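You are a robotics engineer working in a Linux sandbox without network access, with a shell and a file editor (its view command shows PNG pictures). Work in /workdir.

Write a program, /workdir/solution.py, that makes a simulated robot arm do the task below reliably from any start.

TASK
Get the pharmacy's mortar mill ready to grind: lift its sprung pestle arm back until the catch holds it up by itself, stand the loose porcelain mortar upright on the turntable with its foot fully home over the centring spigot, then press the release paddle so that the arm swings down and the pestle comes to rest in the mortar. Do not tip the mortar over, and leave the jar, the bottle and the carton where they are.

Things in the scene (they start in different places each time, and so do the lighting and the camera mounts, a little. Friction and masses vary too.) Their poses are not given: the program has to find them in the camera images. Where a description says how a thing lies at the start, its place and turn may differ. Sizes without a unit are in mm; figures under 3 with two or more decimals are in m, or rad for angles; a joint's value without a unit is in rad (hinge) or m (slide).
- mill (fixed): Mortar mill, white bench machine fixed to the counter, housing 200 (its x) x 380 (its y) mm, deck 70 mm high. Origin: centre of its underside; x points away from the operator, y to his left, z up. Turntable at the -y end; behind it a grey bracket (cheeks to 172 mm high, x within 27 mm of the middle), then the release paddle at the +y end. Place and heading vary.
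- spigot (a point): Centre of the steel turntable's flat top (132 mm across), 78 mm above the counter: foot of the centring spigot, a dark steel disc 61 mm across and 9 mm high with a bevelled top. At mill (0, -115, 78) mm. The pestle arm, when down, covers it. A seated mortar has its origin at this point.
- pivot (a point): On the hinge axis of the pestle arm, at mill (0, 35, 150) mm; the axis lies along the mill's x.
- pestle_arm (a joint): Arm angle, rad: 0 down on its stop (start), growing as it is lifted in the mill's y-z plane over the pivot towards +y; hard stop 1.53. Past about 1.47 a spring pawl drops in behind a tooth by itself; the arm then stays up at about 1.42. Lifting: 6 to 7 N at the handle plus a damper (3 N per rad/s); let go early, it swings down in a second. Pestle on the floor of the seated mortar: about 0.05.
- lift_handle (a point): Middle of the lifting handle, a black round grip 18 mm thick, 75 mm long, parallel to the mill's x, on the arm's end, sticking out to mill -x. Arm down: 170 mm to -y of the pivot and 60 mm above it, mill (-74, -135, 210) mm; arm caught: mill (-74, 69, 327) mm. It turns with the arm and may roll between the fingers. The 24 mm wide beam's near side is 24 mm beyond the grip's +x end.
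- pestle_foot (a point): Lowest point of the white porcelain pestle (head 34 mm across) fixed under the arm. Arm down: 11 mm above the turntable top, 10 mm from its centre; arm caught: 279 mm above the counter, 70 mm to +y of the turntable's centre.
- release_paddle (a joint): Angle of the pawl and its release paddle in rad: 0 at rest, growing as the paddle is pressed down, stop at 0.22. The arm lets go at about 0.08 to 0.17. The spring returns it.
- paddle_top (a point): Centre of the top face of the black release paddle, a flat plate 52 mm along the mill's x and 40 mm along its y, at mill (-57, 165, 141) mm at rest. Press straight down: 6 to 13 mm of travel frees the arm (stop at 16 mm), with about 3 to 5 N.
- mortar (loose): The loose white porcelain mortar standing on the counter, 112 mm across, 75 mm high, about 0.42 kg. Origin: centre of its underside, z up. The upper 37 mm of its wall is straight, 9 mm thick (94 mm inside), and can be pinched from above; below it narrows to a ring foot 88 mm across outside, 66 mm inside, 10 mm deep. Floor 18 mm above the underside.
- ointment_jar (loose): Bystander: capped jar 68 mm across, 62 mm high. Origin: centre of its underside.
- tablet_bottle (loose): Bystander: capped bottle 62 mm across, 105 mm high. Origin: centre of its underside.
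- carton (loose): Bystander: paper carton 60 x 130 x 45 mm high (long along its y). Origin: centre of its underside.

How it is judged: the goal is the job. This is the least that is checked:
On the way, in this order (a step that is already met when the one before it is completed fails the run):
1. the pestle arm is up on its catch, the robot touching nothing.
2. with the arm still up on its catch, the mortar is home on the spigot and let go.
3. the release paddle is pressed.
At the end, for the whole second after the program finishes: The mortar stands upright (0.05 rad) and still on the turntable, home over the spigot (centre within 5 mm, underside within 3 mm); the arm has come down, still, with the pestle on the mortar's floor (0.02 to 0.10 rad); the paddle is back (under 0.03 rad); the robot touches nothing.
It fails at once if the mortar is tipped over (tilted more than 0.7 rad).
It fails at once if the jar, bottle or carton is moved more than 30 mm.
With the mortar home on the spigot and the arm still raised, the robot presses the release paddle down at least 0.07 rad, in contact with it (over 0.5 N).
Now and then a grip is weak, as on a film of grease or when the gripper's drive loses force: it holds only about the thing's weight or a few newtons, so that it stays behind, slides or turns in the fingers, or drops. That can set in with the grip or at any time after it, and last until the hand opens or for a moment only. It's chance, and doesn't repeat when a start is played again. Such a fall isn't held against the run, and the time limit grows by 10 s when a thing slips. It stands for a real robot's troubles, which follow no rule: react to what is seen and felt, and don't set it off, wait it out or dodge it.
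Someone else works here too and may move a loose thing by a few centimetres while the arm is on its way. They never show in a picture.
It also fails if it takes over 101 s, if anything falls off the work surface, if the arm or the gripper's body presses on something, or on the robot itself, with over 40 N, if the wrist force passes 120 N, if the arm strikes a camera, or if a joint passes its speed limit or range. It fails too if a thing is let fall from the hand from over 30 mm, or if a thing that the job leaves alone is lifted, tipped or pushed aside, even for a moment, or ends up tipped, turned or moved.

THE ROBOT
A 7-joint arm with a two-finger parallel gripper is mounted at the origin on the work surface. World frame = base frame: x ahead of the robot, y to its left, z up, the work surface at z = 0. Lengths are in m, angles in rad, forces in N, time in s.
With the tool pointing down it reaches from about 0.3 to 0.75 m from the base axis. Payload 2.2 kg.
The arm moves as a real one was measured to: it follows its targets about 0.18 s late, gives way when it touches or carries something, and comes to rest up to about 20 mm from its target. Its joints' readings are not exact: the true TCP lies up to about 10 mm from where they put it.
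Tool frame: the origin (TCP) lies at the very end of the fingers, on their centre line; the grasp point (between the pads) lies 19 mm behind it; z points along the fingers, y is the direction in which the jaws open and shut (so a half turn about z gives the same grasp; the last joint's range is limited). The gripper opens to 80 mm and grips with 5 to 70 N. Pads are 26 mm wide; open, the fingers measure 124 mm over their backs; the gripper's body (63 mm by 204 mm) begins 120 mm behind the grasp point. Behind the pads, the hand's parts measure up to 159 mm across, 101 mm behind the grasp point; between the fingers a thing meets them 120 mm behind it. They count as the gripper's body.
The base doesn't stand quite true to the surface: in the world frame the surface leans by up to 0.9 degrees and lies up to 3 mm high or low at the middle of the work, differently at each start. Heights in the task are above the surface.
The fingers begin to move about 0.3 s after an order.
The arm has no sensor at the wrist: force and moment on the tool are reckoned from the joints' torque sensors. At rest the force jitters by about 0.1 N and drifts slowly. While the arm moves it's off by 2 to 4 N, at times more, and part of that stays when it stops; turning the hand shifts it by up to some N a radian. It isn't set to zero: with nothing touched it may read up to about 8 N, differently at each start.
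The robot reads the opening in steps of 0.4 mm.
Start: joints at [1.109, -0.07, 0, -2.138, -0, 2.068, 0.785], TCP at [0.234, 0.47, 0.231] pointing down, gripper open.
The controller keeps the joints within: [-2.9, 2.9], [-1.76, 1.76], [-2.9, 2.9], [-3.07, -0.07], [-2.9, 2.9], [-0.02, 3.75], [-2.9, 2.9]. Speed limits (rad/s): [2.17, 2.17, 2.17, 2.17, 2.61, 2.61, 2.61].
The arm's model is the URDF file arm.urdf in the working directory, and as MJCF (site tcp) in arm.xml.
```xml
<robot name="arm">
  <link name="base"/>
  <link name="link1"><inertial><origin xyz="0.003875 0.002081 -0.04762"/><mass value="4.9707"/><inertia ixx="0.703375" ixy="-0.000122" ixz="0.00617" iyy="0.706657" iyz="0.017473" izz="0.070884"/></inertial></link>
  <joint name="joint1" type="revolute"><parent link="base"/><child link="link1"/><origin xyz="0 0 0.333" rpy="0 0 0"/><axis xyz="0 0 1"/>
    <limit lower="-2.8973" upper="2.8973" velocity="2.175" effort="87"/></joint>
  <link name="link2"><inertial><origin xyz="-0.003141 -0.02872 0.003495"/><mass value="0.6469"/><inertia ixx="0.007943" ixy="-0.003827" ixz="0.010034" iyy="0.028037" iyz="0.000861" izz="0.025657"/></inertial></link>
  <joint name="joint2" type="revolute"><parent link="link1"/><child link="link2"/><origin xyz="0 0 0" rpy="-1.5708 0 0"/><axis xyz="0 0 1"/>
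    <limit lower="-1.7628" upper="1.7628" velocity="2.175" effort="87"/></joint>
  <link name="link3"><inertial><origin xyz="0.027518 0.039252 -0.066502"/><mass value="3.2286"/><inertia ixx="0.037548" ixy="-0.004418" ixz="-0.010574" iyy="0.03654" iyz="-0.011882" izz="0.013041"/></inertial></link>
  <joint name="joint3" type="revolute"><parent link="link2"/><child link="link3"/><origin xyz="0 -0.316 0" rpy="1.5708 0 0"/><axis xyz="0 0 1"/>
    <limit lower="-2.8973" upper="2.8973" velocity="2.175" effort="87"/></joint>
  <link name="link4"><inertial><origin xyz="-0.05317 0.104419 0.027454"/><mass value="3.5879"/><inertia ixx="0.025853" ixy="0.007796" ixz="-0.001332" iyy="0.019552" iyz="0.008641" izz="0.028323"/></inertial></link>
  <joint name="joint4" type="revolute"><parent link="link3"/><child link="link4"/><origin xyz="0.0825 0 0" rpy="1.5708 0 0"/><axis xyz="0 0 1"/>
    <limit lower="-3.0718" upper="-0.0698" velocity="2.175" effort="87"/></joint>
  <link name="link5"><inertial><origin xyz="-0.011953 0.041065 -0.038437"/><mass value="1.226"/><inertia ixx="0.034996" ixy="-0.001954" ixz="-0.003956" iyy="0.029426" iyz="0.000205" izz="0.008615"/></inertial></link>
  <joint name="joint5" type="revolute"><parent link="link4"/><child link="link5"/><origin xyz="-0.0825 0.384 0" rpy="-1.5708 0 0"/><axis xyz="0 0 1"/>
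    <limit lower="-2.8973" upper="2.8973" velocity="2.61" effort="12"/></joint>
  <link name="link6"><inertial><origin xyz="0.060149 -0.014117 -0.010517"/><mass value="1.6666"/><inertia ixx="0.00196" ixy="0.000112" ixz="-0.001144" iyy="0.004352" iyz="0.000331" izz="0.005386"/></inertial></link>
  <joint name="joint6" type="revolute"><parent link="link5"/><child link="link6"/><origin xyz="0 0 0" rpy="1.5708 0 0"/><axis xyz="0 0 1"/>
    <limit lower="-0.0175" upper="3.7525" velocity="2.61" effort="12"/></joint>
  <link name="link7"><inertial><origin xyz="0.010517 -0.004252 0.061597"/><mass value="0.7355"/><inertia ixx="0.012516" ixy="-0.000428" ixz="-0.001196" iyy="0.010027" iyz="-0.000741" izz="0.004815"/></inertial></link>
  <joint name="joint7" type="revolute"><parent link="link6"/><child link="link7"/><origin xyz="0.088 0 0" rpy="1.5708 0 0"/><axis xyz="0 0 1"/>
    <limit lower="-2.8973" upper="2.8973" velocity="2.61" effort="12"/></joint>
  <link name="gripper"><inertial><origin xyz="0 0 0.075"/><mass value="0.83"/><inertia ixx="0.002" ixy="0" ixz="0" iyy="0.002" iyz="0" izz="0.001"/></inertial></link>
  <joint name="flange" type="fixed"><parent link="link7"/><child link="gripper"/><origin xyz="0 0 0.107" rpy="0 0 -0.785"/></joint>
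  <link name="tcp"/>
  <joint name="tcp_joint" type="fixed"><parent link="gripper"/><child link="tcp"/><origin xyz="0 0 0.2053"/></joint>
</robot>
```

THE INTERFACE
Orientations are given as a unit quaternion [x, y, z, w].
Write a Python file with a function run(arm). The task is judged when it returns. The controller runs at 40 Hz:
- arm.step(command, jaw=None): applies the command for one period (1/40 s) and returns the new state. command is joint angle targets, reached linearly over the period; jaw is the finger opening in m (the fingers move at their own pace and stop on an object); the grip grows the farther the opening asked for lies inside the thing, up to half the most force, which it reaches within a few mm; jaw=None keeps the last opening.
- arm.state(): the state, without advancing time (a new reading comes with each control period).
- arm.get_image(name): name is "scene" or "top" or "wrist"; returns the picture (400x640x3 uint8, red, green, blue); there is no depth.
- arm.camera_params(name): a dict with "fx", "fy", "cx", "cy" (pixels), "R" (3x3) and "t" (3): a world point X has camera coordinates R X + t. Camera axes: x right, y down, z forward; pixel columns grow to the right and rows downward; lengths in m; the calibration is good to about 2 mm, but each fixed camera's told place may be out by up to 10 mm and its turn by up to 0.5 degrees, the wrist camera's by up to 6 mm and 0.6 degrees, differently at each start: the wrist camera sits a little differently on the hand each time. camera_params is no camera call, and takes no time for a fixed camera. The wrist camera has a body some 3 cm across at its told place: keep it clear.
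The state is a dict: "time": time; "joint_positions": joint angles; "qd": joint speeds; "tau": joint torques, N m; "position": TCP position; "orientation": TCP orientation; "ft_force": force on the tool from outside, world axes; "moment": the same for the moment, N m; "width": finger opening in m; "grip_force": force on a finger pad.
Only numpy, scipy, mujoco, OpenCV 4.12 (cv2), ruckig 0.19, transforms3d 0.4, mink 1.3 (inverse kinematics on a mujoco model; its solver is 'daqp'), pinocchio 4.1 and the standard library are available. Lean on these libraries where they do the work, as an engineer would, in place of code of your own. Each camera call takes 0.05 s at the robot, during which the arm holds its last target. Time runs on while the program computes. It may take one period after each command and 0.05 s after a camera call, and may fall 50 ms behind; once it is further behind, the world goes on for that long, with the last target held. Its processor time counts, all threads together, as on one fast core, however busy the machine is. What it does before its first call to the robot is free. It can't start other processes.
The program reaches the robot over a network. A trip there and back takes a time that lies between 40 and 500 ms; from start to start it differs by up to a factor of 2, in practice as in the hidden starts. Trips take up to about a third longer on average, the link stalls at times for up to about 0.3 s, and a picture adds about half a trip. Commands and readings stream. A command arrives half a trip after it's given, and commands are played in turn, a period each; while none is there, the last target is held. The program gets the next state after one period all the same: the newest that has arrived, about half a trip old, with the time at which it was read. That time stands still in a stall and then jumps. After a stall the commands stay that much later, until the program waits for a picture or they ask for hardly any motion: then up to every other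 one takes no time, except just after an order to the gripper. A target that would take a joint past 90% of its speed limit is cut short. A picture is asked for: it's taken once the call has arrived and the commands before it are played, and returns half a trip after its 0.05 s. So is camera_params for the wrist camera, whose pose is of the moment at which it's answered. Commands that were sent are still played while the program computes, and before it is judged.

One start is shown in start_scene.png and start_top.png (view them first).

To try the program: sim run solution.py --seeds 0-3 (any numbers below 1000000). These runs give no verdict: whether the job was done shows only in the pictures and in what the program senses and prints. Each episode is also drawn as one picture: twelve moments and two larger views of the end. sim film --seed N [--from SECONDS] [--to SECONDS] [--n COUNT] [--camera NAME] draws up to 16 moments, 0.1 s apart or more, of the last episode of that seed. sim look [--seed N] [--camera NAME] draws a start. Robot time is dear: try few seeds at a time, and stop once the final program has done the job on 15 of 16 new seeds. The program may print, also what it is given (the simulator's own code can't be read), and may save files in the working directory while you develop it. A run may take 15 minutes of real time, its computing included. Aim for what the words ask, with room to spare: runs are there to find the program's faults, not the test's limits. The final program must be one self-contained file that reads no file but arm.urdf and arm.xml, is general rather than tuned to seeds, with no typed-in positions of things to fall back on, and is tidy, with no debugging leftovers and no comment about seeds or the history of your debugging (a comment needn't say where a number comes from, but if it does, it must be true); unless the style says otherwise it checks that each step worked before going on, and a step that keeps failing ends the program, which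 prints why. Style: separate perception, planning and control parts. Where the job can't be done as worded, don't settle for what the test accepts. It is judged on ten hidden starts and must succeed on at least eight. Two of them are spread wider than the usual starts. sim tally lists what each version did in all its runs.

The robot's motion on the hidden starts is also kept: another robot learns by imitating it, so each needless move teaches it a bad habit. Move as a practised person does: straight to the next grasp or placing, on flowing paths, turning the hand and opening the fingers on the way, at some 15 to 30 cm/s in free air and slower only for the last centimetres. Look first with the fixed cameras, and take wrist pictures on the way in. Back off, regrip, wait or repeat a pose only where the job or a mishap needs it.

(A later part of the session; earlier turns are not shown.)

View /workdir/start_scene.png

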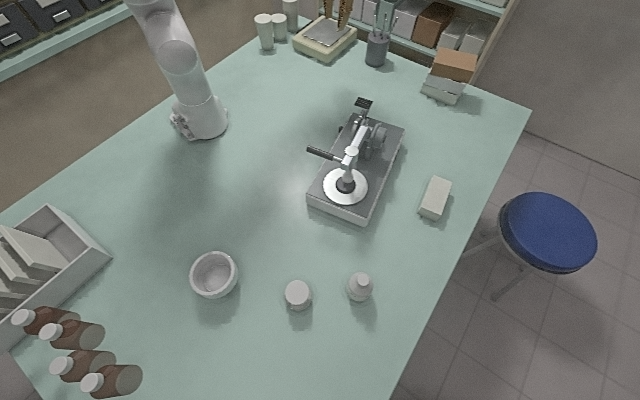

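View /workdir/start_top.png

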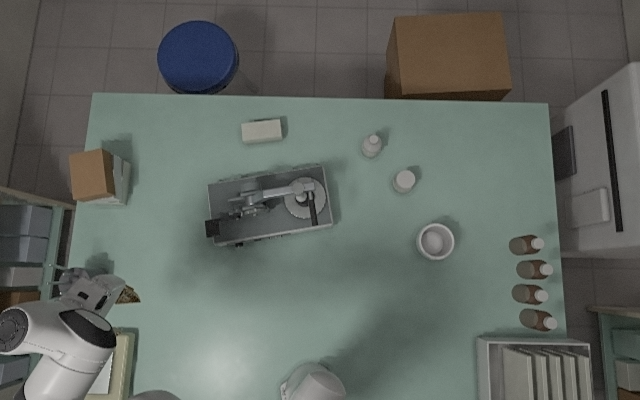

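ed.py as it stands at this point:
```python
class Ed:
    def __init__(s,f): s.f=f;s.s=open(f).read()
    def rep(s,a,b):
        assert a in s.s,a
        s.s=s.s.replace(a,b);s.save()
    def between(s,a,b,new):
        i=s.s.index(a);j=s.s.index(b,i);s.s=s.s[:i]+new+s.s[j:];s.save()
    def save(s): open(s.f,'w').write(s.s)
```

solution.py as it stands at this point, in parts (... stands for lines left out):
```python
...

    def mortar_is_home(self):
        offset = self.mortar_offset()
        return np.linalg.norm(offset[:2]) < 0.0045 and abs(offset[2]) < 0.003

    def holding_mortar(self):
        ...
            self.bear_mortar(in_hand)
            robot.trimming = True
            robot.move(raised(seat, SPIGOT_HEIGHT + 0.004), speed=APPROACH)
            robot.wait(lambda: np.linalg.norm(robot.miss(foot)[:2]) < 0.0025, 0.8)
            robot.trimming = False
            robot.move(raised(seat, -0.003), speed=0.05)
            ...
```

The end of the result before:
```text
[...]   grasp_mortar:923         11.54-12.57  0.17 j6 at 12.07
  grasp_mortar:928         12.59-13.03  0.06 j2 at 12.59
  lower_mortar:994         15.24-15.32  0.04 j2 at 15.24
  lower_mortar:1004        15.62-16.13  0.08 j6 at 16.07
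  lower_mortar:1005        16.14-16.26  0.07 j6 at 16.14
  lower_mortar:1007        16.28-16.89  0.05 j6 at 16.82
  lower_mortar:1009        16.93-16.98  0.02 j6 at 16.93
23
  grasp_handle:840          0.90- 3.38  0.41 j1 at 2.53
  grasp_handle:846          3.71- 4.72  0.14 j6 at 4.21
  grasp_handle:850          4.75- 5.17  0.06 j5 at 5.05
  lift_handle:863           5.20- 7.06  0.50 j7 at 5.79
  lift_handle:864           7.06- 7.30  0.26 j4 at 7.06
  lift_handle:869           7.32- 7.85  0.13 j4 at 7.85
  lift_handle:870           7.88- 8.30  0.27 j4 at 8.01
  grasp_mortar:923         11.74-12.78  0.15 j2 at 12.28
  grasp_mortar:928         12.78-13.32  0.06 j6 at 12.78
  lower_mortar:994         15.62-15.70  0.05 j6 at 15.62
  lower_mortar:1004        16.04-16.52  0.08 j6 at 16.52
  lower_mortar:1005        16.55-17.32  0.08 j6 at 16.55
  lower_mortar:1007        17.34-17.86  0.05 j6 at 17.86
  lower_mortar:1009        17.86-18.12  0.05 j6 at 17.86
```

```bash
cd /workdir; python - <<'E'
from ed import *
e=Ed('src/2.py')
e.rep("[:2]) < 0.0025, 0.8)","[:2]) < 0.0033, 0.8)")
e.rep("        return np.linalg.norm(offset[:2]) < 0.0045 and abs(offset[2]) < 0.003","        tilt = np.linalg.norm(tilt_between(self.mortar[:3, 2], self.mill[:3, 2]))\n        return np.linalg.norm(offset[:2]) < 0.0045 and abs(offset[2]) < 0.003 and tilt < 0.045")
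E
cat src/1.py src/2.py > solution.py; sed -n '1,60p;225,2000p' solution.py | cut -c1-150 > /tmp/a; head -c 29000 /tmp/a
```

```bash
cd /workdir; sed -n '/^# =* job/,$p' solution.py; awk 'length>120{print FILENAME":"NR": "length}' solution.py
```

```text
"""Get the mortar mill ready: latch the pestle arm, seat the mortar, release the arm.

Parts: geometry, perception (fits edge models to pictures), planning (hand poses and
paths), control (makes the compliant arm follow them) and the job that ties them together.
Units are m, rad, N and s.  Frames are 4x4 matrices.
"""
from collections import deque, namedtuple

import cv2
import mink
import mujoco
import numpy as np
import ruckig
from scipy.interpolate import BSpline
from scipy.spatial.transform import Rotation

# ======================================================================= geometry

UP = np.array([0.0, 0.0, 1.0])

# The mill, in its own frame.
HOUSING_HALF = (0.100, 0.190)
PLATE_HALF = (0.094, 0.184)        # the dark plate on the deck
DECK_Z = 0.070
SPIGOT = np.array([0.0, -0.115, 0.078])
SPIGOT_HEIGHT = 0.009
TURNTABLE_RADIUS = 0.065           # of its top face, inside the chamfer
PIVOT = np.array([0.0, 0.035, 0.150])
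HANDLE_DOWN = np.array([-0.074, -0.135, 0.210])
HANDLE_RADIUS, HANDLE_LENGTH = 0.009, 0.075
ANGLE_CAUGHT, ANGLE_STOP = 1.42, 1.53
PADDLE = np.array([-0.057, 0.165, 0.141])
PADDLE_HALF = (0.026, 0.020)

# The mortar, in its own frame.
RIM_OUTER, RIM_INNER, RIM_Z = 0.056, 0.047, 0.075
WALL_BOTTOM_Z, FOOT_RADIUS = 0.038, 0.044
WALL_RADIUS = (RIM_OUTER + RIM_INNER) / 2
MORTAR_WEIGHT = 4.1

# The fingers, in the tool frame.
FINGER_HALF_WIDTH = 0.0125
FINGER_TAPER = 0.5


def frame(position=(0, 0, 0), rotvec=(0, 0, 0)):
    result = np.eye(4)
    result[:3, :3] = Rotation.from_rotvec(rotvec).as_matrix()
    result[:3, 3] = position
    return result


def apply(transform, points):
    return np.asarray(points) @ transform[:3, :3].T + transform[:3, 3]


def yaw_of(transform):
    return np.arctan2(transform[1, 0], transform[0, 0])


    """Copies of a pose on a level grid around it."""
    ticks = np.arange(-round(span / step), round(span / step) + 1) * step
    shifts = np.stack(np.meshgrid(ticks, ticks, heights), -1).reshape(-1, 3)
    poses = np.tile(pose, (len(shifts), 1, 1))
    poses[:, :3, 3] += shifts
    return poses


def rank_poses(view, edges, poses, reach=2.0):
    """The candidate poses, those with the most edge under the model first."""
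    _, normals = project_edges(view, edges, poses[len(poses) // 2])
    pixels = view.project(edges[:, :3] @ poses[:, :3, :3].transpose(0, 2, 1) + poses[:, None, :3, 3])
    return poses[np.argsort(-saturate(view.contrast(pixels, normals, edges[:, 9], reach)).mean(1))]


Fit = namedtuple("Fit", "pose support")


def fit_edges(view, edges, prior, sigma, start=None, about=(0, 0, 0), windows=(5, 4, 3, 2, 2)):
    """Refine a pose on the picture's edges.

    sigma says how far it may stray from the prior: three shifts and three turns in the
    model's axes, about the model's point `about`.  The support returned is the share of
    the visible model points that ended on an edge.
    """
    pivot, sigma = frame(about), np.asarray(sigma)
    unpivot = np.linalg.inv(pivot)

    def pose_of(x):
        return prior @ pivot @ frame(x[:3], x[3:]) @ unpivot

    offset = np.eye(4) if start is None else unpivot @ np.linalg.inv(prior) @ start @ pivot
    x = np.r_[offset[:3, 3], Rotation.from_matrix(offset[:3, :3]).as_rotvec()]
    index = np.arange(len(edges))
    for window in windows:
        pixels, normals = project_edges(view, edges, pose_of(x))
        ticks = np.arange(-window - 0.5, window + 0.6, 0.5)
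        profile = view.contrast(pixels + ticks[:, None, None] * normals, normals, edges[:, 9], 0.75)
        peaks = (profile[1:-1] >= profile[:-2]) & (profile[1:-1] > profile[2:])
        nearness = np.exp(-0.5 * (ticks[1:-1, None] / window) ** 2)
        best = (profile[1:-1] * peaks * nearness).argmax(0)
        before, peak, after = (profile[best + k, index] for k in range(3))
        found = ticks[best + 1] + 0.25 * (before - after) / np.minimum(before - 2 * peak + after, -1e-6)
        visible = view.sees(pixels)
        strength = saturate(peak) * peaks[best, index] * visible
        found = np.where(strength > 0, found, 0)
        jacobian = np.column_stack([
            ((view.project(apply(pose_of(x + d), edges[:, :3])) - pixels) * normals).sum(1) / 1e-5
            for d in 1e-5 * np.eye(6)])
        change = np.zeros(6)
        for _ in range(4):
            miss = found - jacobian @ change
            weighted = jacobian.T * strength / (1 + (miss / (0.3 * window)) ** 2) ** 2
            change = np.linalg.solve(weighted @ jacobian + np.diag(sigma ** -2.0),
                                     weighted @ found - x / sigma ** 2)
        x = x + change
    on_edge = (np.abs(found - jacobian @ change) < 1.0) & (strength > 0.25)
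    return Fit(pose_of(x), on_edge.sum() / max(visible.sum(), 0.15 * len(edges)))


class CounterMap:
    """Plan view of how green the counter in front of the robot is; things on it are not green."""
    CELL, CORNER, SHAPE, HEIGHT = 0.004, np.array([0.16, -0.62]), (175, 285), 0.06

    def __init__(self, *views):
        to_world = np.array([[0, self.CELL, self.CORNER[0]], [self.CELL, 0, self.CORNER[1]],
                             [0, 0, self.HEIGHT], [0, 0, 1]])
        self.green = np.mean([cv2.warpPerspective(view.green, view.P @ to_world, self.SHAPE[::-1],
                                                  flags=cv2.WARP_INVERSE_MAP | cv2.INTER_LINEAR,
                                                  borderMode=cv2.BORDER_REPLICATE) for view in views], 0)
        self.xy = np.stack(np.indices(self.SHAPE), -1) * self.CELL + self.CORNER

    def offsets(self, reach):
        ticks = np.arange(-round(reach / self.CELL), round(reach / self.CELL) + 1) * self.CELL
        return np.meshgrid(ticks, ticks, indexing="ij")

    def match(self, distance, allowed=True):
        """Best place and score for a shape, given as a grid of signed distances to its outline."""
        inside, around = (distance < -0.002) & (distance > -0.02), (distance > 0.002) & (distance < 0.018)
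        kernel = (around / around.sum() - inside / inside.sum()).astype(np.float32)
        scores = cv2.filter2D(self.green, -1, kernel) * allowed
        return np.r_[self.xy.reshape(-1, 2)[scores.argmax()], 0], scores.max()

    def distance_to_mill(self, mill):
        local = (self.xy - mill[:2, 3]) @ mill[:2, :2]
        return (np.abs(local) - HOUSING_HALF).max(-1)

    def obstacles(self, mortar):
        """Places at which something other than the mortar stands."""
        distance = np.linalg.norm(self.xy - mortar[:2, 3], axis=-1)
        level = (np.median(self.green[distance < RIM_INNER]) + np.median(self.green[distance < 0.2])) / 2
        return self.xy[(self.green < level) & (distance > RIM_OUTER + 0.018)]


def find_mill(top):
    """The mill's pose from the top camera, or None."""
    counter = CounterMap(top)
    x, y = counter.offsets(0.24)
    candidates = []
    for yaw in np.arange(-0.9, 0.91, 0.06):
        c, s = np.cos(yaw), np.sin(yaw)
        outline = np.maximum(np.abs(c * x + s * y) - HOUSING_HALF[0], np.abs(c * y - s * x) - HOUSING_HALF[1])
        position, score = counter.match(outline)
        candidates.append((score, frame(position, yaw * UP)))
    rough = max(candidates, key=lambda candidate: candidate[0])[1]
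    fit = refine_mill(top, rough, (0.01, 0.01, 1e-4, 1e-4, 1e-4, 0.05), 0.012, angle=0.0)
    return fit.pose if fit.support > 0.3 else None


def refine_mill(view, prior, sigma, span, angle=None, about=(0, 0, DECK_Z)):
    """Fit the deck, and the handle if its angle is given; a poor fit is begun again from other turns."""
    edges = DECK_EDGES
    if angle is not None:
        edges = np.vstack([edges, handle_edges(angle, eye_in(prior, view))])
    best = Fit(prior, 0.0)
    for turn in ((0, 0, 0), (-2, 0, 0), (2, 0, 0), (0, 0, -1.5), (0, 0, 1.5)):
        turned = prior @ frame(about, np.multiply(turn, sigma[3:])) @ frame(np.negative(about))
        start = rank_poses(view, edges[::2], shifted(turned, span, 0.002))[0]
        for windows in ((5, 4, 3, 2, 2), (12, 10, 8, 6, 4, 3, 2, 2)):
            best = max(best, fit_edges(view, edges, prior, sigma, start, about, windows), key=lambda fit: fit.support)
        if best.support > 0.6:
            break
    return best


def find_mortar(views, mill):
    """The mortar's pose on the counter from the fixed cameras, or None."""
    counter = CounterMap(*views)
    allowed = ((counter.distance_to_mill(mill) > RIM_OUTER - 0.015)
               & (np.abs(np.linalg.norm(counter.xy, axis=-1) - 0.55) < 0.27))
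    for _ in range(5):
        position, _ = counter.match(np.hypot(*counter.offsets(0.08)) - RIM_OUTER, allowed)
        fits = [refine_mortar(view, frame(position), (0.02, 0.02, 1e-4, 1e-4, 1e-4, 1e-4), 0.02) for view in views]
        if np.mean([fit.support for fit in fits]) > 0.5:
            return frame(np.mean([fit.pose[:3, 3] for fit in fits if fit.support > 0.5], 0))
        allowed &= np.linalg.norm(counter.xy - position[:2], axis=-1) > RIM_OUTER
    return None


def refine_mortar(view, prior, sigma, span, heights=(0.0,)):
    start = rank_poses(view, mortar_edges(eye_in(prior, view))[::3], shifted(prior, span, 0.0025, heights))[0]
    return fit_edges(view, mortar_edges(eye_in(start, view)), prior, sigma, start, RIM_Z * UP)


def best_mortar_fit(view, poses):
    """The best fit from the most promising of many rough poses, tilt left free."""
    starts = rank_poses(view, mortar_edges(eye_in(poses[len(poses) // 2], view))[:160:4], poses, reach=3.5)[:8]
    fits = []
    for pose in starts:
        for windows in ((9, 7, 5), (4, 3, 2)):
            fit = fit_edges(view, mortar_edges(eye_in(pose, view)), pose, (0.02, 0.02, 0.02, 0.2, 0.2, 1e-4),
                            about=RIM_Z * UP, windows=windows)
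            pose = fit.pose
        fits.append(fit)
    return max(fits, key=lambda fit: fit.support)


def find_slipped_mortar(view, tool, in_hand):
    """Search for a mortar that has slid or turned in the fingers."""
    turns = np.stack(np.meshgrid(np.linspace(-0.5, 0.5, 13), np.linspace(-0.6, 0.6, 15), 0), -1).reshape(-1, 3)
    turned = np.tile(np.eye(4), (len(turns), 1, 1))
    turned[:, :3, :3] = Rotation.from_rotvec(turns).as_matrix()
    slides = np.array([frame((x, 0, z)) for x in np.linspace(-0.024, 0.024, 9) for z in np.linspace(-0.006, 0.024, 6)])
    pinch = frame(-0.015 * UP)
    return best_mortar_fit(view, (tool @ pinch @ slides[:, None] @ turned @ np.linalg.inv(pinch) @ in_hand).reshape(-1, 4, 4))


def find_fallen_mortar(view, guess, span):
    """Search around a guess for the mortar, standing on the counter or on the mill."""
    return best_mortar_fit(view, shifted(frame(np.r_[guess[:2], 0]), span, span / 30, (0.0, SPIGOT[2])))


def measure_arm_angle(view, mill, angles):
    """The pestle arm's angle among `angles` at which the picture shows the handle, or None."""
    eye = eye_in(mill, view)
    scores = []
    for angle in angles:
        edges = handle_edges(angle, eye)
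        pixels, normals = project_edges(view, edges, mill)
        contrast = view.contrast(pixels, normals, 1, 1.5).reshape(2, -1)
        scores.append(np.minimum(contrast.min(0), 0.5).mean())
    return angles[np.argmax(scores)] if max(scores) > 0.1 else None


def calibrate_wrist(image, params, tool, width):
    """Tool-to-camera transform, corrected so that the fingertips appear where they are."""
    told = extrinsics(params) @ tool
    view, edges = View(image, params, told), finger_edges(width)
    start = rank_poses(view, edges, shifted(np.eye(4), 0.009, 0.001), reach=1.5)[0]
    fit = fit_edges(view, edges, np.eye(4), (0.004, 0.004, 0.003, 0.004, 0.004, 0.004), start)
    return told @ fit.pose if fit.support > 0.5 else told


# ======================================================================= planning
# A hand pose is six numbers: the TCP, the heading of the tool's x axis (the camera's side)
# and the lean away from straight down, as a level rotation vector.

PERIOD = 1 / 40
CRUISE, APPROACH, WRIST_SPEED, TURN_RATE = 0.30, 0.10, 0.34, 1.3
SHOULDER, HAND_LENGTH, EASY_REACH = 0.333 * UP, 0.31, 0.73

HANDLE_OPENING, HANDLE_DEPTH = 0.050, 0.031
HANDLE_CREEP = 0.006                         # allowance for the handle rolling outward, per rad of lift
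HANDLE_LEAN, HANDLE_FOLLOW = -0.52, 0.58     # lean with the pestle arm down; share of its turn
WALL_OPENING, WALL_DEPTH = 0.034, 0.031
PLACING_HEADING = -1.35       # in the mill's frame: body and camera stay clear of the raised pestle
PLACING_LEAN = 0.1            # the most that the hand may lean beside the raised pestle
PADDLE_PUSH = 0.023           # the paddle's travel, and what the arm gives under its spring
CARRY_HEIGHT = 0.125          # of the mortar's underside: above everything loose on the counter


def hand_pose(position, heading, lean=(0, 0, 0)):
    return np.r_[position, heading, lean[:2]]


def tool_frame(pose):
    down = frame(rotvec=pose[3] * UP) @ np.diag([1.0, -1, -1, 1])
    return frame(pose[:3], (pose[4], pose[5], 0)) @ down


def pose_of_tool(tool, near_heading):
    lean = tilt_between(UP, -tool[:3, 2])
    heading = yaw_of(frame(rotvec=-lean) @ tool)
    return hand_pose(tool[:3, 3], near_heading + (heading - near_heading + np.pi) % (2 * np.pi) - np.pi, lean)


def raised(pose, height):
    return pose + np.r_[height * UP, 0, 0, 0]


def backed_off(pose, distance):
    return pose - np.r_[distance * tool_frame(pose)[:3, 2], 0, 0, 0]


def mill_pose(mill, point, heading, lean, inward=0.0):
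    """Hand pose given in the mill's frame, leaning towards the mill's +y and inward to its -x."""
    turn = Rotation.from_euler("ZXY", (yaw_of(mill), -lean, -inward)).as_rotvec()
    return pose_of_tool(frame(apply(mill, point), turn) @ tool_frame(hand_pose(np.zeros(3), heading)),
                        yaw_of(mill) + heading)


def inward_lean(pose):
    """How far the hand must lean towards the base so that the elbow stays bent at this pose."""
    stretch = np.linalg.norm(backed_off(pose, HAND_LENGTH)[:3] - SHOULDER) - EASY_REACH
    return np.clip(stretch / 0.2, 0.0, 0.4)


def handle_grip(mill, angle):
    """The hand turns most of the way with the pestle arm, so that the handle rolls little."""
    def pose(at, inward):
        return mill_pose(mill, handle_at(at), 0.0, HANDLE_LEAN + HANDLE_FOLLOW * at, inward)
    inward = inward_lean(pose(ANGLE_STOP, 0.0)) * angle / ANGLE_STOP
    return backed_off(pose(angle, inward), HANDLE_CREEP * angle - HANDLE_DEPTH)


def angle_of_grip(mill, tool):
    return angle_of_handle(apply(np.linalg.inv(mill) @ tool, -0.02 * UP))


def lifting_force(mill, angle, speed):
    tangent = np.cross([-1, 0, 0], handle_at(angle) - PIVOT)
    return (8.0 + 3.0 * speed) * mill[:3, :3] @ tangent / np.linalg.norm(tangent)


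def least_heading(position):
    """The furthest clockwise heading that leaves the last joint some range."""
    return np.arctan2(position[1], position[0]) - 1.85


def placing_heading(mill):
    return max(yaw_of(mill) + PLACING_HEADING, least_heading(apply(mill, SPIGOT)))


def wall_grip(mortar, heading):
    """Pinch the mortar's wall from above, with the mortar on the tool's -y side."""
    lean = tilt_between(UP, mortar[:3, 2])
    axes = tool_frame(hand_pose(np.zeros(3), heading, lean))
    return hand_pose(apply(mortar, (RIM_Z - WALL_DEPTH) * UP) + WALL_RADIUS * axes[:3, 1], heading, lean)


def choose_wall_heading(mortar, obstacles, preferred):
    """The heading nearest to the preferred one at which the outer finger has room."""
    def cost(heading):
        finger = apply(tool_frame(wall_grip(mortar, heading)), (0, WALL_OPENING / 2 + 0.01, 0))
        room = np.linalg.norm(obstacles - finger[:2], axis=1).min(initial=1.0)
        return abs(heading - preferred) + 100 * max(0.045 - room, 0)
    return min(np.arange(least_heading(mortar[:3, 3]), 0.8, 0.05), key=cost)


def seating_pose(mill, mortar_in_hand, heading):
    """Hand pose that stands the held mortar on the turntable, as square as the hand may lean."""
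    tool = tool_frame(hand_pose(np.zeros(3), heading))
    lean = tilt_between((tool @ mortar_in_hand)[:3, 2], mill[:3, 2])
    tool = frame(rotvec=lean * min(1.0, PLACING_LEAN / max(np.linalg.norm(lean), 1e-9))) @ tool
    tool[:3, 3] = apply(mill, SPIGOT) - (tool @ mortar_in_hand)[:3, 3]
    return pose_of_tool(tool, heading)


def paddle_press(mill, depth):
    """Press with the lowest corner of the closed fingers, leaning away from the raised handle."""
    heading, lean = max(-0.8, least_heading(apply(mill, PADDLE)) + 0.25 - yaw_of(mill)), 0.32
    pose = mill_pose(mill, PADDLE - depth * UP, heading, lean, inward_lean(mill_pose(mill, PADDLE, heading, lean)))
    edge = FINGER_HALF_WIDTH * tool_frame(pose)[:3, 0]
    pose[:3] += edge * np.clip(edge[2] / 0.002, -1, 1)
    return pose


def between(first, last, share, position):
    """A pose at a position, part of the way from one pose's orientation to another's."""
    return np.r_[position, first[3:] + share * (last[3:] - first[3:])]


def route_to_handle(mill):
    hover = backed_off(handle_grip(mill, 0.0), HANDLE_DEPTH + 0.045)
    return [raised(backed_off(hover, 0.02), 0.04), hover]


def route_from_handle(start, mill, hover):
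    """Up off the raised handle, then past the pestle to a pose over the mortar."""
    return [backed_off(start, 0.10), between(start, hover, 0.5, apply(mill, (-0.085, -0.12, 0.38))),
            raised(hover, 0.10), hover]


def route_to_turntable(start, mill, mortar, in_hand):
    hover = raised(seating_pose(mill, in_hand, placing_heading(mill)), SPIGOT_HEIGHT + 0.018)
    lift = CARRY_HEIGHT - mortar[2, 3]
    if on_mill(mill, mortar):
        return [raised(start, 0.03), hover]
    return [raised(start, 0.7 * lift), raised(start, lift + 0.015), raised(hover, 0.035), hover]


def route_to_paddle(start, mill):
    """Up out of the mortar and round the end of the raised handle."""
    hover = paddle_press(mill, -0.03)
    return [raised(start, 0.11), between(start, hover, 0.3, apply(mill, (-0.19, -0.04, 0.28))),
            between(start, hover, 0.9, apply(mill, (-0.18, 0.15, 0.27))), raised(hover, 0.05), hover]


def on_mill(mill, mortar):
    return apply(np.linalg.inv(mill), mortar[:3, 3])[2] > DECK_Z / 2


def curve(*poses):
    """A smooth path from the first pose to the last, rounding the ones between."""
    degree = min(3, len(poses) - 1)
    knots = np.r_[np.zeros(degree), np.linspace(0, 1, len(poses) - degree + 1), np.ones(degree)]
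    return BSpline(knots, np.array(poses), degree)(np.linspace(0, 1, 200))


def timed(path, speed, end_speed=None):
    """One pose per period along a path, from rest to rest; `end_speed` holds for its last 2 cm."""
    steps = np.diff(path, axis=0)
    lengths = np.linalg.norm(steps[:, :3], axis=1)
    speeds = np.interp(np.cumsum(lengths[::-1])[::-1], (0.02, 0.08), (end_speed or speed, speed))
    wrist_steps = steps[:, :3] + HAND_LENGTH * np.cross(np.pad(steps[:, 4:], ((0, 0), (0, 1))), UP)
    durations = np.max([lengths / speeds, np.linalg.norm(wrist_steps, axis=1) / WRIST_SPEED,
                        np.linalg.norm(steps[:, 3:], axis=1) / TURN_RATE], axis=0)
    clock = np.r_[0, np.cumsum(durations + 1e-9)]
    limits = ruckig.InputParameter(1)
    limits.current_position, limits.target_position = [0.0], [clock[-1]]
    ramp = np.clip(speed / 0.8, 0.15, 0.4)
    limits.max_velocity, limits.max_acceleration, limits.max_jerk = [1.0], [1 / ramp], [6 / ramp]
    profile = ruckig.Trajectory(1)
    ruckig.Ruckig(1).calculate(limits, profile)
    progress = [profile.at_time(min(t, profile.duration))[0][0]
                for t in np.arange(PERIOD, profile.duration + PERIOD, PERIOD)]
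    return np.column_stack([np.interp(progress, clock, column) for column in path.T])


# ======================================================================== control

FIRM_GRIP = 15.0


class Robot:
    """Follows hand poses with the soft, sticky arm.

    The arm acts as a spring and damper towards its joint targets, with dry friction in the
    joints (the figures are fitted to logged motion).  Each target is offset by the stretch
    that damping, inertia, friction and the known load call for; a slow trim removes the rest.
    """
    JOINT_STIFFNESS = np.array([79.0, 53.0, 74.0, 29.5, 70.0, 65.0, 24.6])
    TOOL_STIFFNESS = np.repeat([358.0, 29.5], 3)
    JOINT_DAMPING = np.array([9.6, 9.5, 8.3, 6.3, 6.5, 6.0, 2.6])
    TOOL_DAMPING = np.repeat([20.4, 3.9], 3)
    FRICTION = np.array([1.06, 0.87, 0.77, 0.0, 1.8, 1.44, 1.0])
    FRICTION_PER_LOAD = np.array([0, 0.016, 0, 0.062, 0, 0, 0])
    BIAS = np.array([-0.5, -0.75, -0.09, 0.66, 0.2, -0.12, 0.05])
    SAG = np.array([0, 0, 1.9, 0, 0, 0])
    FRICTION_SHARE, REVERSAL, TRIM_RATE, TRIM_LIMIT = 0.85, 0.001, 1.2, 0.03

    def __init__(self, arm):
        self.arm = arm
        self.model = mujoco.MjModel.from_xml_path("arm.xml")
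        self.config = mink.Configuration(self.model)
        self.reach = mink.FrameTask("tcp", "site", position_cost=1.0, orientation_cost=[0.3, 0.3, 0.02])
        self.posture = mink.PostureTask(self.model, cost=[0, 0, 1.0, 0, 0, 0, 0])
        self.posture.set_target(np.zeros(7))
        self.limits = [mink.ConfigurationLimit(self.model, min_distance_from_limits=0.08),
                       mink.VelocityLimit(self.model, {f"joint{i + 1}": 1.7 for i in range(7)})]

        self.state = arm.state()
        self.pose = pose_of_tool(self.tool, 0.0)
        self.joints = self.state["joint_positions"].copy()
        self.recent = deque([self.joints], maxlen=16)
        self.velocity, self.trim, self.direction, self.support = np.zeros((4, 7))
        self.jaw = 0.08
        self.load = np.zeros(6)      # force and moment at the TCP that the hand has to supply
        self.trimming = True         # off in contact, where the trim would wind up

    @property
    def tool(self):
        return frame(self.state["position"], Rotation.from_quat(self.state["orientation"]).as_rotvec())

    @property
    def width(self):
        return self.state["width"]

    @property
    def force(self):
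        return np.array(self.state["ft_force"])

    @property
    def still(self):
        return np.abs(self.state["qd"]).max() < 0.03

    def _solve(self, pose):
        self.config.update(self.joints)
        self.reach.set_target(mink.SE3.from_matrix(tool_frame(pose)))
        for _ in range(2):
            step = mink.solve_ik(self.config, [self.reach, self.posture], PERIOD / 2, "daqp", 1e-6, limits=self.limits)
            self.config.integrate_inplace(step, PERIOD / 2)
        return self.config.q.copy()

    def _trim_step(self):
        """The readings come late, so they are compared with the nearest of the recent goals."""
        errors = np.array(self.recent) - self.state["joint_positions"]
        error = errors[np.linalg.norm(errors, axis=1).argmin()]
        rate = self.TRIM_RATE * self.trimming / (1 + (np.linalg.norm(self.velocity) / 0.25) ** 2)
        return np.clip(self.trim + rate * PERIOD * error, -self.TRIM_LIMIT, self.TRIM_LIMIT) - self.trim

    def step(self, pose):
        joints = self._solve(pose)
        velocity = (joints - self.joints) / PERIOD
        trim_step = self._trim_step()
        self.trim += trim_step
        turn = np.clip((joints - self.joints + trim_step) / self.REVERSAL, -0.4, 0.4)
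        self.direction = np.clip(self.direction + turn, -1, 1)

        data, jacobian, inertial = self.config.data, np.zeros((6, 7)), np.zeros(7)
        mujoco.mj_forward(self.model, data)
        mujoco.mj_jacSite(self.model, data, jacobian[:3], jacobian[3:], self.model.site("tcp").id)
        mujoco.mj_mulM(self.model, data, inertial, np.clip((velocity - self.velocity) / PERIOD, -3, 3))
        stiffness = np.diag(self.JOINT_STIFFNESS) + jacobian.T * self.TOOL_STIFFNESS @ jacobian
        damping = np.diag(self.JOINT_DAMPING) + jacobian.T * self.TOOL_DAMPING @ jacobian
        self.support += 0.25 * (self.BIAS + jacobian.T @ (self.SAG + self.load) + inertial - self.support)
        friction = self.FRICTION + self.FRICTION_PER_LOAD * np.abs(data.qfrc_bias)
        torque = self.support + damping @ velocity + self.FRICTION_SHARE * friction * self.direction
        target = np.clip(joints + self.trim + np.linalg.solve(stiffness, torque), *(self.model.jnt_range + (0.02, -0.02)).T)

        self.pose, self.joints, self.velocity = np.array(pose), joints, velocity
        self.recent.append(joints)
        self.state = self.arm.step(target, self.jaw)

    def follow(self, poses, stop=None, jaw=None, jaw_lead=0.0):
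        """Run through timed poses; False if `stop` ended the move early.

        `jaw` is ordered `jaw_lead` seconds before the end, since the fingers are slow to start.
        """
        previous = self.pose
        for index, pose in enumerate(poses):
            if stop is not None and stop():
                self._brake(self.pose - previous)
                return False
            if jaw is not None and (len(poses) - 1 - index) * PERIOD <= jaw_lead:
                self.jaw = jaw
            previous = self.pose
            self.step(pose)
        return True

    def _brake(self, stride):
        for share in (0.8, 0.6, 0.4, 0.2, 0.0):
            self.step(self.pose + share * stride)

    def move(self, *poses, speed=CRUISE, end_speed=None, **options):
        return self.follow(timed(curve(self.pose, *poses), speed, end_speed), **options)

    def wait(self, done, timeout):
        for _ in range(round(timeout / PERIOD)):
            if done():
                return True
            self.step(self.pose)
        return done()

    def dwell(self, duration):
        self.wait(lambda: False, duration)

    def miss(self, point=(0, 0, 0)):
        """How far a point of the tool frame is from where it was sent."""
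        return apply(self.tool, point) - apply(tool_frame(self.pose), point)

    def bumped(self, limit):
        """A test for a force that differs from the present one by more than `limit`."""
        before = self.force
        return lambda: np.linalg.norm(self.force - before) > limit

    def close(self):
        """Close the fingers; returns the width at which they stopped."""
        self.jaw = 0.0
        widths = deque(maxlen=3)

        def gripping():
            widths.append(self.width)
            return self.width < 0.002 or (self.state["grip_force"] > FIRM_GRIP and len(widths) == 3 and np.ptp(widths) < 0.001)
        self.wait(gripping, 1.6)
        return self.width

    def open(self, width):
        """Open the fingers, and wait until they are well off what they held."""
        self.jaw, held = width, self.width
        self.wait(lambda: self.width > min(held + 0.008, width - 0.003), 1.5)

    def picture(self, name):
        self.step(self.pose)
        image = self.arm.get_image(name)
        self.state = self.arm.state()
        self.recent.extend([self.joints] * 8)
        return image


# ============================================================================ job

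MILL_SUPPORT, MORTAR_SUPPORT = 0.35, 0.52     # the least support at which a fit is believed


class Mishap(Exception):
    """A step did not work; it may be tried again."""


class MortarLost(Mishap):
    """The mortar is not where it was thought to be."""


class Failure(Exception):
    """The job cannot go on."""


class Job:
    TRIES = 4

    def __init__(self, arm):
        self.arm, self.robot = arm, Robot(arm)
        self.mill = self.mortar = self.obstacles = None
        self.wrist_params = self.tool_to_camera = None
        self.push = PADDLE_PUSH

    def run(self):
        robot = self.robot
        self.attempt("find the mill and the mortar", self.survey)
        self.attempt("latch the pestle arm", self.latch_arm, self.back_off_handle)
        robot.move(*route_from_handle(robot.pose, self.mill, self.mortar_hover()), jaw=WALL_OPENING, jaw_lead=1.0)
        self.attempt("seat the mortar", self.seat_mortar, self.return_to_mortar)
        self.say(f"the mortar is home, {np.round(1000 * self.mortar_offset(), 1)} mm from its seat")
        robot.move(*route_to_paddle(robot.pose, self.mill), jaw=0.0, jaw_lead=1.3)
        self.attempt("release the pestle arm", self.release_arm, self.push_deeper)

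    def say(self, text):
        print(f"{self.robot.state['time']:5.1f} s: {text}")

    def attempt(self, name, step, recover=None):
        for tries_left in reversed(range(self.TRIES)):
            try:
                return step()
            except Mishap as mishap:
                self.say(f"mishap: {mishap}")
                if not tries_left:
                    raise Failure(f"could not {name}: {mishap}") from mishap
                if recover is not None:
                    recover(mishap)

    # ---- looking

    def fixed_view(self, name):
        return View(self.arm.get_image(name), self.arm.camera_params(name))

    def wrist_view(self):
        image = self.robot.picture("wrist")
        tool = self.robot.tool
        view = Vie
```

```text
# ============================================================================ job

MILL_SUPPORT, MORTAR_SUPPORT = 0.35, 0.52     # the least support at which a fit is believed


class Mishap(Exception):
    """A step did not work; it may be tried again."""


class MortarLost(Mishap):
    """The mortar is not where it was thought to be."""


class Failure(Exception):
    """The job cannot go on."""


class Job:
    TRIES = 4

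    def __init__(self, arm):
        self.arm, self.robot = arm, Robot(arm)
        self.mill = self.mortar = self.obstacles = None
        self.wrist_params = self.tool_to_camera = None
        self.push = PADDLE_PUSH

    def run(self):
        robot = self.robot
        self.attempt("find the mill and the mortar", self.survey)
        self.attempt("latch the pestle arm", self.latch_arm, self.back_off_handle)
        robot.move(*route_from_handle(robot.pose, self.mill, self.mortar_hover()), jaw=WALL_OPENING, jaw_lead=1.0)
        self.attempt("seat the mortar", self.seat_mortar, self.return_to_mortar)
        self.say(f"the mortar is home, {np.round(1000 * self.mortar_offset(), 1)} mm from its seat")
        robot.move(*route_to_paddle(robot.pose, self.mill), jaw=0.0, jaw_lead=1.3)
        self.attempt("release the pestle arm", self.release_arm, self.push_deeper)

    def say(self, text):
        print(f"{self.robot.state['time']:5.1f} s: {text}")

    def attempt(self, name, step, recover=None):
        for tries_left in reversed(range(self.TRIES)):
            try:
                return step()
            except Mishap as mishap:
                self.say(f"mishap: {mishap}")
                if not tries_left:
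                    raise Failure(f"could not {name}: {mishap}") from mishap
                if recover is not None:
                    recover(mishap)

    # ---- looking

    def fixed_view(self, name):
        return View(self.arm.get_image(name), self.arm.camera_params(name))

    def wrist_view(self):
        image = self.robot.picture("wrist")
        tool = self.robot.tool
        view = View(image, self.wrist_params, self.tool_to_camera @ np.linalg.inv(tool))
        for hull in finger_hulls(self.robot.width):
            view.hide(apply(tool, hull))
        return view

    def survey(self):
        top, scene = self.fixed_view("top"), self.fixed_view("scene")
        self.mill = find_mill(top)
        if self.mill is None:
            raise Mishap("the mill is not to be seen")
        self.mortar = find_mortar([top, scene], self.mill)
        if self.mortar is None:
            raise Mishap("the mortar is not to be seen")
        self.obstacles = CounterMap(top).obstacles(self.mortar)
        self.wrist_params = self.arm.camera_params("wrist")
        self.tool_to_camera = calibrate_wrist(self.arm.get_image("wrist"), self.wrist_params,
                                              self.robot.tool, self.robot.width)

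    # ---- the pestle arm

    def latch_arm(self):
        self.grasp_handle()
        self.lift_handle()

    def grasp_handle(self):
        robot = self.robot
        robot.jaw = HANDLE_OPENING
        robot.move(*route_to_handle(self.mill))
        fit = refine_mill(self.wrist_view(), self.mill, (0.01, 0.01, 0.006, 0.012, 0.012, 0.02), 0.03, angle=0.0)
        if fit.support < MILL_SUPPORT:
            raise Mishap("the wrist camera does not find the mill")
        self.mill = fit.pose
        grip = handle_grip(self.mill, 0.0)
        if not robot.move(backed_off(grip, HANDLE_DEPTH + 0.015), grip, speed=0.15, end_speed=APPROACH,
                          stop=robot.bumped(15), jaw=0.0, jaw_lead=0.4):
            raise Mishap("the fingers struck something")
        robot.trimming = False
        if not 0.01 < robot.close() < 0.024:
            raise Mishap("the handle is not between the fingers")

    def lift_handle(self):
        """Swing the arm to its stop, ease it back on to the catch, let go and see that it stays."""
        robot, mill = self.robot, self.mill

        def bear_and_watch():
            speed = min(np.linalg.norm(robot.velocity), 1.0)
            robot.load[:3] = lifting_force(mill, angle_of_grip(mill, tool_frame(robot.pose)), speed)
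            return robot.width < HANDLE_RADIUS

        arc = np.array([handle_grip(mill, angle) for angle in np.linspace(0, ANGLE_STOP + 0.01, 60)])
        if robot.follow(timed(arc, 0.18, APPROACH), stop=bear_and_watch):
            robot.wait(lambda: angle_of_grip(mill, robot.tool) > ANGLE_STOP - 0.04, 0.6)
        robot.load[:] = 0
        if angle_of_grip(mill, robot.tool) < ANGLE_CAUGHT - 0.1 or robot.width < HANDLE_RADIUS:
            robot.open(HANDLE_OPENING)
        else:
            robot.move(handle_grip(mill, ANGLE_CAUGHT), speed=APPROACH, jaw=HANDLE_OPENING, jaw_lead=0.3)
            robot.open(HANDLE_OPENING)
        robot.trimming = True
        seen = measure_arm_angle(self.wrist_view(), mill, np.arange(1.1, 1.6, 0.005))
        if seen is None or abs(seen - ANGLE_CAUGHT) > 0.055:
            raise Mishap("the arm is not on its catch")
        self.say(f"the arm is on its catch, at {seen:.2f} rad")

    def back_off_handle(self, _mishap):
        robot = self.robot
        robot.trimming = True
        robot.open(HANDLE_OPENING)
        robot.move(backed_off(robot.pose, 0.06))

    # ---- the mortar

    def mortar_grip(self, preferred_heading):
        if on_mill(self.mill, self.mortar):
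            return wall_grip(self.mortar, placing_heading(self.mill))
        return wall_grip(self.mortar, choose_wall_heading(self.mortar, self.obstacles, preferred_heading))

    def mortar_hover(self):
        return raised(self.mortar_grip(placing_heading(self.mill)), WALL_DEPTH + 0.045)

    def mortar_offset(self):
        return apply(np.linalg.inv(self.mill), self.mortar[:3, 3]) - SPIGOT

    def mortar_is_home(self):
        offset = self.mortar_offset()
        tilt = np.linalg.norm(tilt_between(self.mortar[:3, 2], self.mill[:3, 2]))
        return np.linalg.norm(offset[:2]) < 0.0045 and abs(offset[2]) < 0.003 and tilt < 0.045

    def holding_mortar(self):
        return self.robot.jaw == 0 and self.robot.width > 0.004

    def seat_mortar(self):
        view = self.wrist_view()
        tilt = 0.1 if on_mill(self.mill, self.mortar) else 0.015
        fit = refine_mortar(view, self.mortar, (0.04, 0.04, 0.005, tilt, tilt, 1e-4), 0.07)
        if fit.support < MORTAR_SUPPORT:
            raise MortarLost("the wrist camera does not find the mortar")
        self.mortar = fit.pose
        if on_mill(self.mill, self.mortar):
            self.locate_turntable(view)
            if self.mortar_is_home():
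                return
        in_hand = self.grasp_mortar()
        self.carry_mortar(in_hand)
        in_hand = self.lower_mortar(in_hand)
        self.let_go_of_mortar(in_hand)

    def grasp_mortar(self):
        """Returns the mortar's pose in the tool frame."""
        robot = self.robot
        grip = self.mortar_grip(robot.pose[3])
        if not robot.move(raised(grip, WALL_DEPTH + 0.035), raised(grip, WALL_DEPTH + 0.02), grip, speed=0.15,
                          end_speed=APPROACH, stop=robot.bumped(12), jaw=0.0, jaw_lead=0.3):
            robot.jaw = WALL_OPENING
            raise Mishap("the fingers struck something")
        robot.trimming = False
        if not 0.005 < robot.close() < 0.018:
            robot.jaw = WALL_OPENING
            raise Mishap("the mortar's wall is not between the fingers")
        return np.linalg.inv(tool_frame(grip)) @ self.mortar

    def bear_mortar(self, in_hand):
        lever = tool_frame(self.robot.pose)[:3, :3] @ apply(in_hand, RIM_Z / 2 * UP)
        self.robot.load[:] = np.r_[MORTAR_WEIGHT * UP, np.cross(lever, MORTAR_WEIGHT * UP)]

    def carry_mortar(self, in_hand):
        robot, start = self.robot, self.robot.pose
        trail = deque([self.mortar], maxlen=8)

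        def weak_at_start():
            return robot.state["grip_force"] < FIRM_GRIP and np.linalg.norm(robot.pose[:2] - start[:2]) < 0.01

        def bear_and_watch():
            self.bear_mortar(in_hand)
            trail.append(robot.tool @ in_hand)
            return weak_at_start() or not self.holding_mortar()

        robot.trimming = True
        if robot.move(*route_to_turntable(start, self.mill, self.mortar, in_hand),
                      speed=0.25, end_speed=APPROACH, stop=bear_and_watch):
            self.mortar = robot.tool @ in_hand
        elif np.linalg.norm(robot.pose[:2] - start[:2]) < 0.03:
            self.set_down(start)
            raise Mishap("the grip did not hold the mortar")
        else:
            self.mortar = trail[0]
            raise MortarLost("the mortar slipped out of the fingers")

    def set_down(self, pose):
        """If the fingers still hold something, lower it towards a pose until it touches; then let go."""
        robot = self.robot
        if self.holding_mortar():
            robot.trimming = False
            touched = robot.bumped(10)
            robot.move(pose, speed=0.06, stop=lambda: touched() or not self.holding_mortar())
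        robot.load[:] = 0
        robot.open(WALL_OPENING)
        robot.trimming = True

    def locate_held_mortar(self, in_hand):
        """Measure the mortar and the turntable in one picture, so that the camera's errors cancel."""
        view, tool = self.wrist_view(), self.robot.tool
        fit = refine_mortar(view, tool @ in_hand, (0.01, 0.01, 0.01, 0.05, 0.05, 1e-4), 0.01, (-0.006, -0.003, 0.0, 0.003))
        if fit.support < MORTAR_SUPPORT + 0.05:
            fit = max(fit, find_slipped_mortar(view, tool, in_hand), key=lambda candidate: candidate.support)
        if fit.support < MORTAR_SUPPORT:
            raise MortarLost("the mortar is not at the fingers")
        self.mortar = fit.pose
        self.locate_turntable(view)
        return np.linalg.inv(tool) @ self.mortar

    def locate_turntable(self, view):
        view.hide(apply(self.mortar, MORTAR_HULL), margin=3)
        fit = refine_mill(view, self.mill, (0.008, 0.008, 0.005, 0.008, 0.008, 0.015), 0.018, about=SPIGOT)
        if fit.support < MILL_SUPPORT:
            raise Mishap("the wrist camera does not find the turntable")
        self.mill = fit.pose

    def lower_mortar(self, in_hand):
        """Lower the mortar over the spigot; if it stops on top, look again and correct."""
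        robot = self.robot
        for _ in range(3):
            robot.dwell(0.1)
            in_hand = self.locate_held_mortar(in_hand)
            if self.mortar_is_home():
                break
            foot = in_hand[:3, 3]
            seat = seating_pose(self.mill, in_hand, robot.pose[3])
            askew = np.linalg.norm(tilt_between((tool_frame(seat) @ in_hand)[:3, 2], self.mill[:3, 2]))
            seat = raised(seat, FOOT_RADIUS * np.sin(askew))
            self.bear_mortar(in_hand)
            robot.trimming = True
            robot.move(raised(seat, SPIGOT_HEIGHT + 0.004), speed=APPROACH)
            robot.wait(lambda: np.linalg.norm(robot.miss(foot)[:2]) < 0.0033, 0.8)
            robot.trimming = False
            robot.move(raised(seat, -0.003), speed=0.05)
            robot.load[:] = 0
            down = robot.wait(lambda: robot.still and robot.miss(foot)[2] < 0.0065, 0.7)
            if down or askew > 0.05 or not self.holding_mortar():
                break
        return in_hand

    def let_go_of_mortar(self, in_hand):
        robot = self.robot
        robot.load[:] = 0
        robot.open(WALL_OPENING)
        robot.trimming = True
        self.locate_held_mortar(in_hand)
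        if not self.mortar_is_home():
            raise Mishap("the mortar is not home on the spigot")

    def return_to_mortar(self, mishap):
        robot = self.robot
        self.set_down(raised(robot.pose, -0.04))
        if isinstance(mishap, MortarLost):
            self.search_for_mortar()
        hover = self.mortar_hover()
        height = max(robot.pose[2], hover[2])
        robot.move(np.r_[robot.pose[:2], height, robot.pose[3:]], np.r_[hover[:2], height, hover[3:]], hover)

    def search_for_mortar(self):
        """Look down on where the mortar was last known to be, from higher up if need be."""
        robot, guess = self.robot, self.mortar[:3, 3]
        heading = max(placing_heading(self.mill), least_heading(guess))
        for height, span in ((0.22, 0.09), (0.30, 0.2)):
            lookout = hand_pose(np.r_[wall_grip(frame(guess), heading)[:2], height], heading)
            robot.move(np.r_[robot.pose[:2], lookout[2:]], lookout)
            fit = find_fallen_mortar(self.wrist_view(), guess, span)
            if fit.support >= MORTAR_SUPPORT and fit.pose[2, 2] > 0.85:
                self.mortar = fit.pose if on_mill(self.mill, fit.pose) else frame(fit.pose[:3, 3])
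                return
        raise Failure("the mortar is not standing where it can be picked up")

    # ---- the paddle

    def release_arm(self):
        robot = self.robot
        fit = refine_mill(self.wrist_view(), self.mill, (0.008, 0.008, 0.008, 0.01, 0.01, 0.015), 0.016, about=PADDLE)
        if fit.support >= MILL_SUPPORT:
            self.mill = fit.pose
        robot.trimming = False
        robot.move(paddle_press(self.mill, -0.012), paddle_press(self.mill, self.push), speed=0.08, stop=robot.bumped(18))
        robot.dwell(0.3)
        robot.move(paddle_press(self.mill, -0.03), speed=0.15)
        robot.trimming = True
        for _ in range(3):
            robot.dwell(0.4)
            view = self.fixed_view("scene")
            mill = refine_mill(view, self.mill, (0.015, 0.015, 0.005, 0.005, 0.005, 0.02), 0.03).pose
            seen = measure_arm_angle(view, mill, np.arange(-0.1, 1.55, 0.01))
            if seen is not None and seen < 0.12:
                self.say(f"the arm is down, at {seen:.2f} rad")
                return
            if seen is not None and seen > ANGLE_CAUGHT - 0.1:
                break
        raise Mishap("the arm is not seen to come down")

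    def push_deeper(self, _mishap):
        self.push += 0.004


def run(arm):
    try:
        Job(arm).run()
        print("The mill is ready to grind.")
    except Failure as failure:
        print(f"Stopped: {failure}")
solution.py:389: 126
solution.py:683: 124
solution.py:738: 127
solution.py:975: 123
solution.py:1054: 122
```

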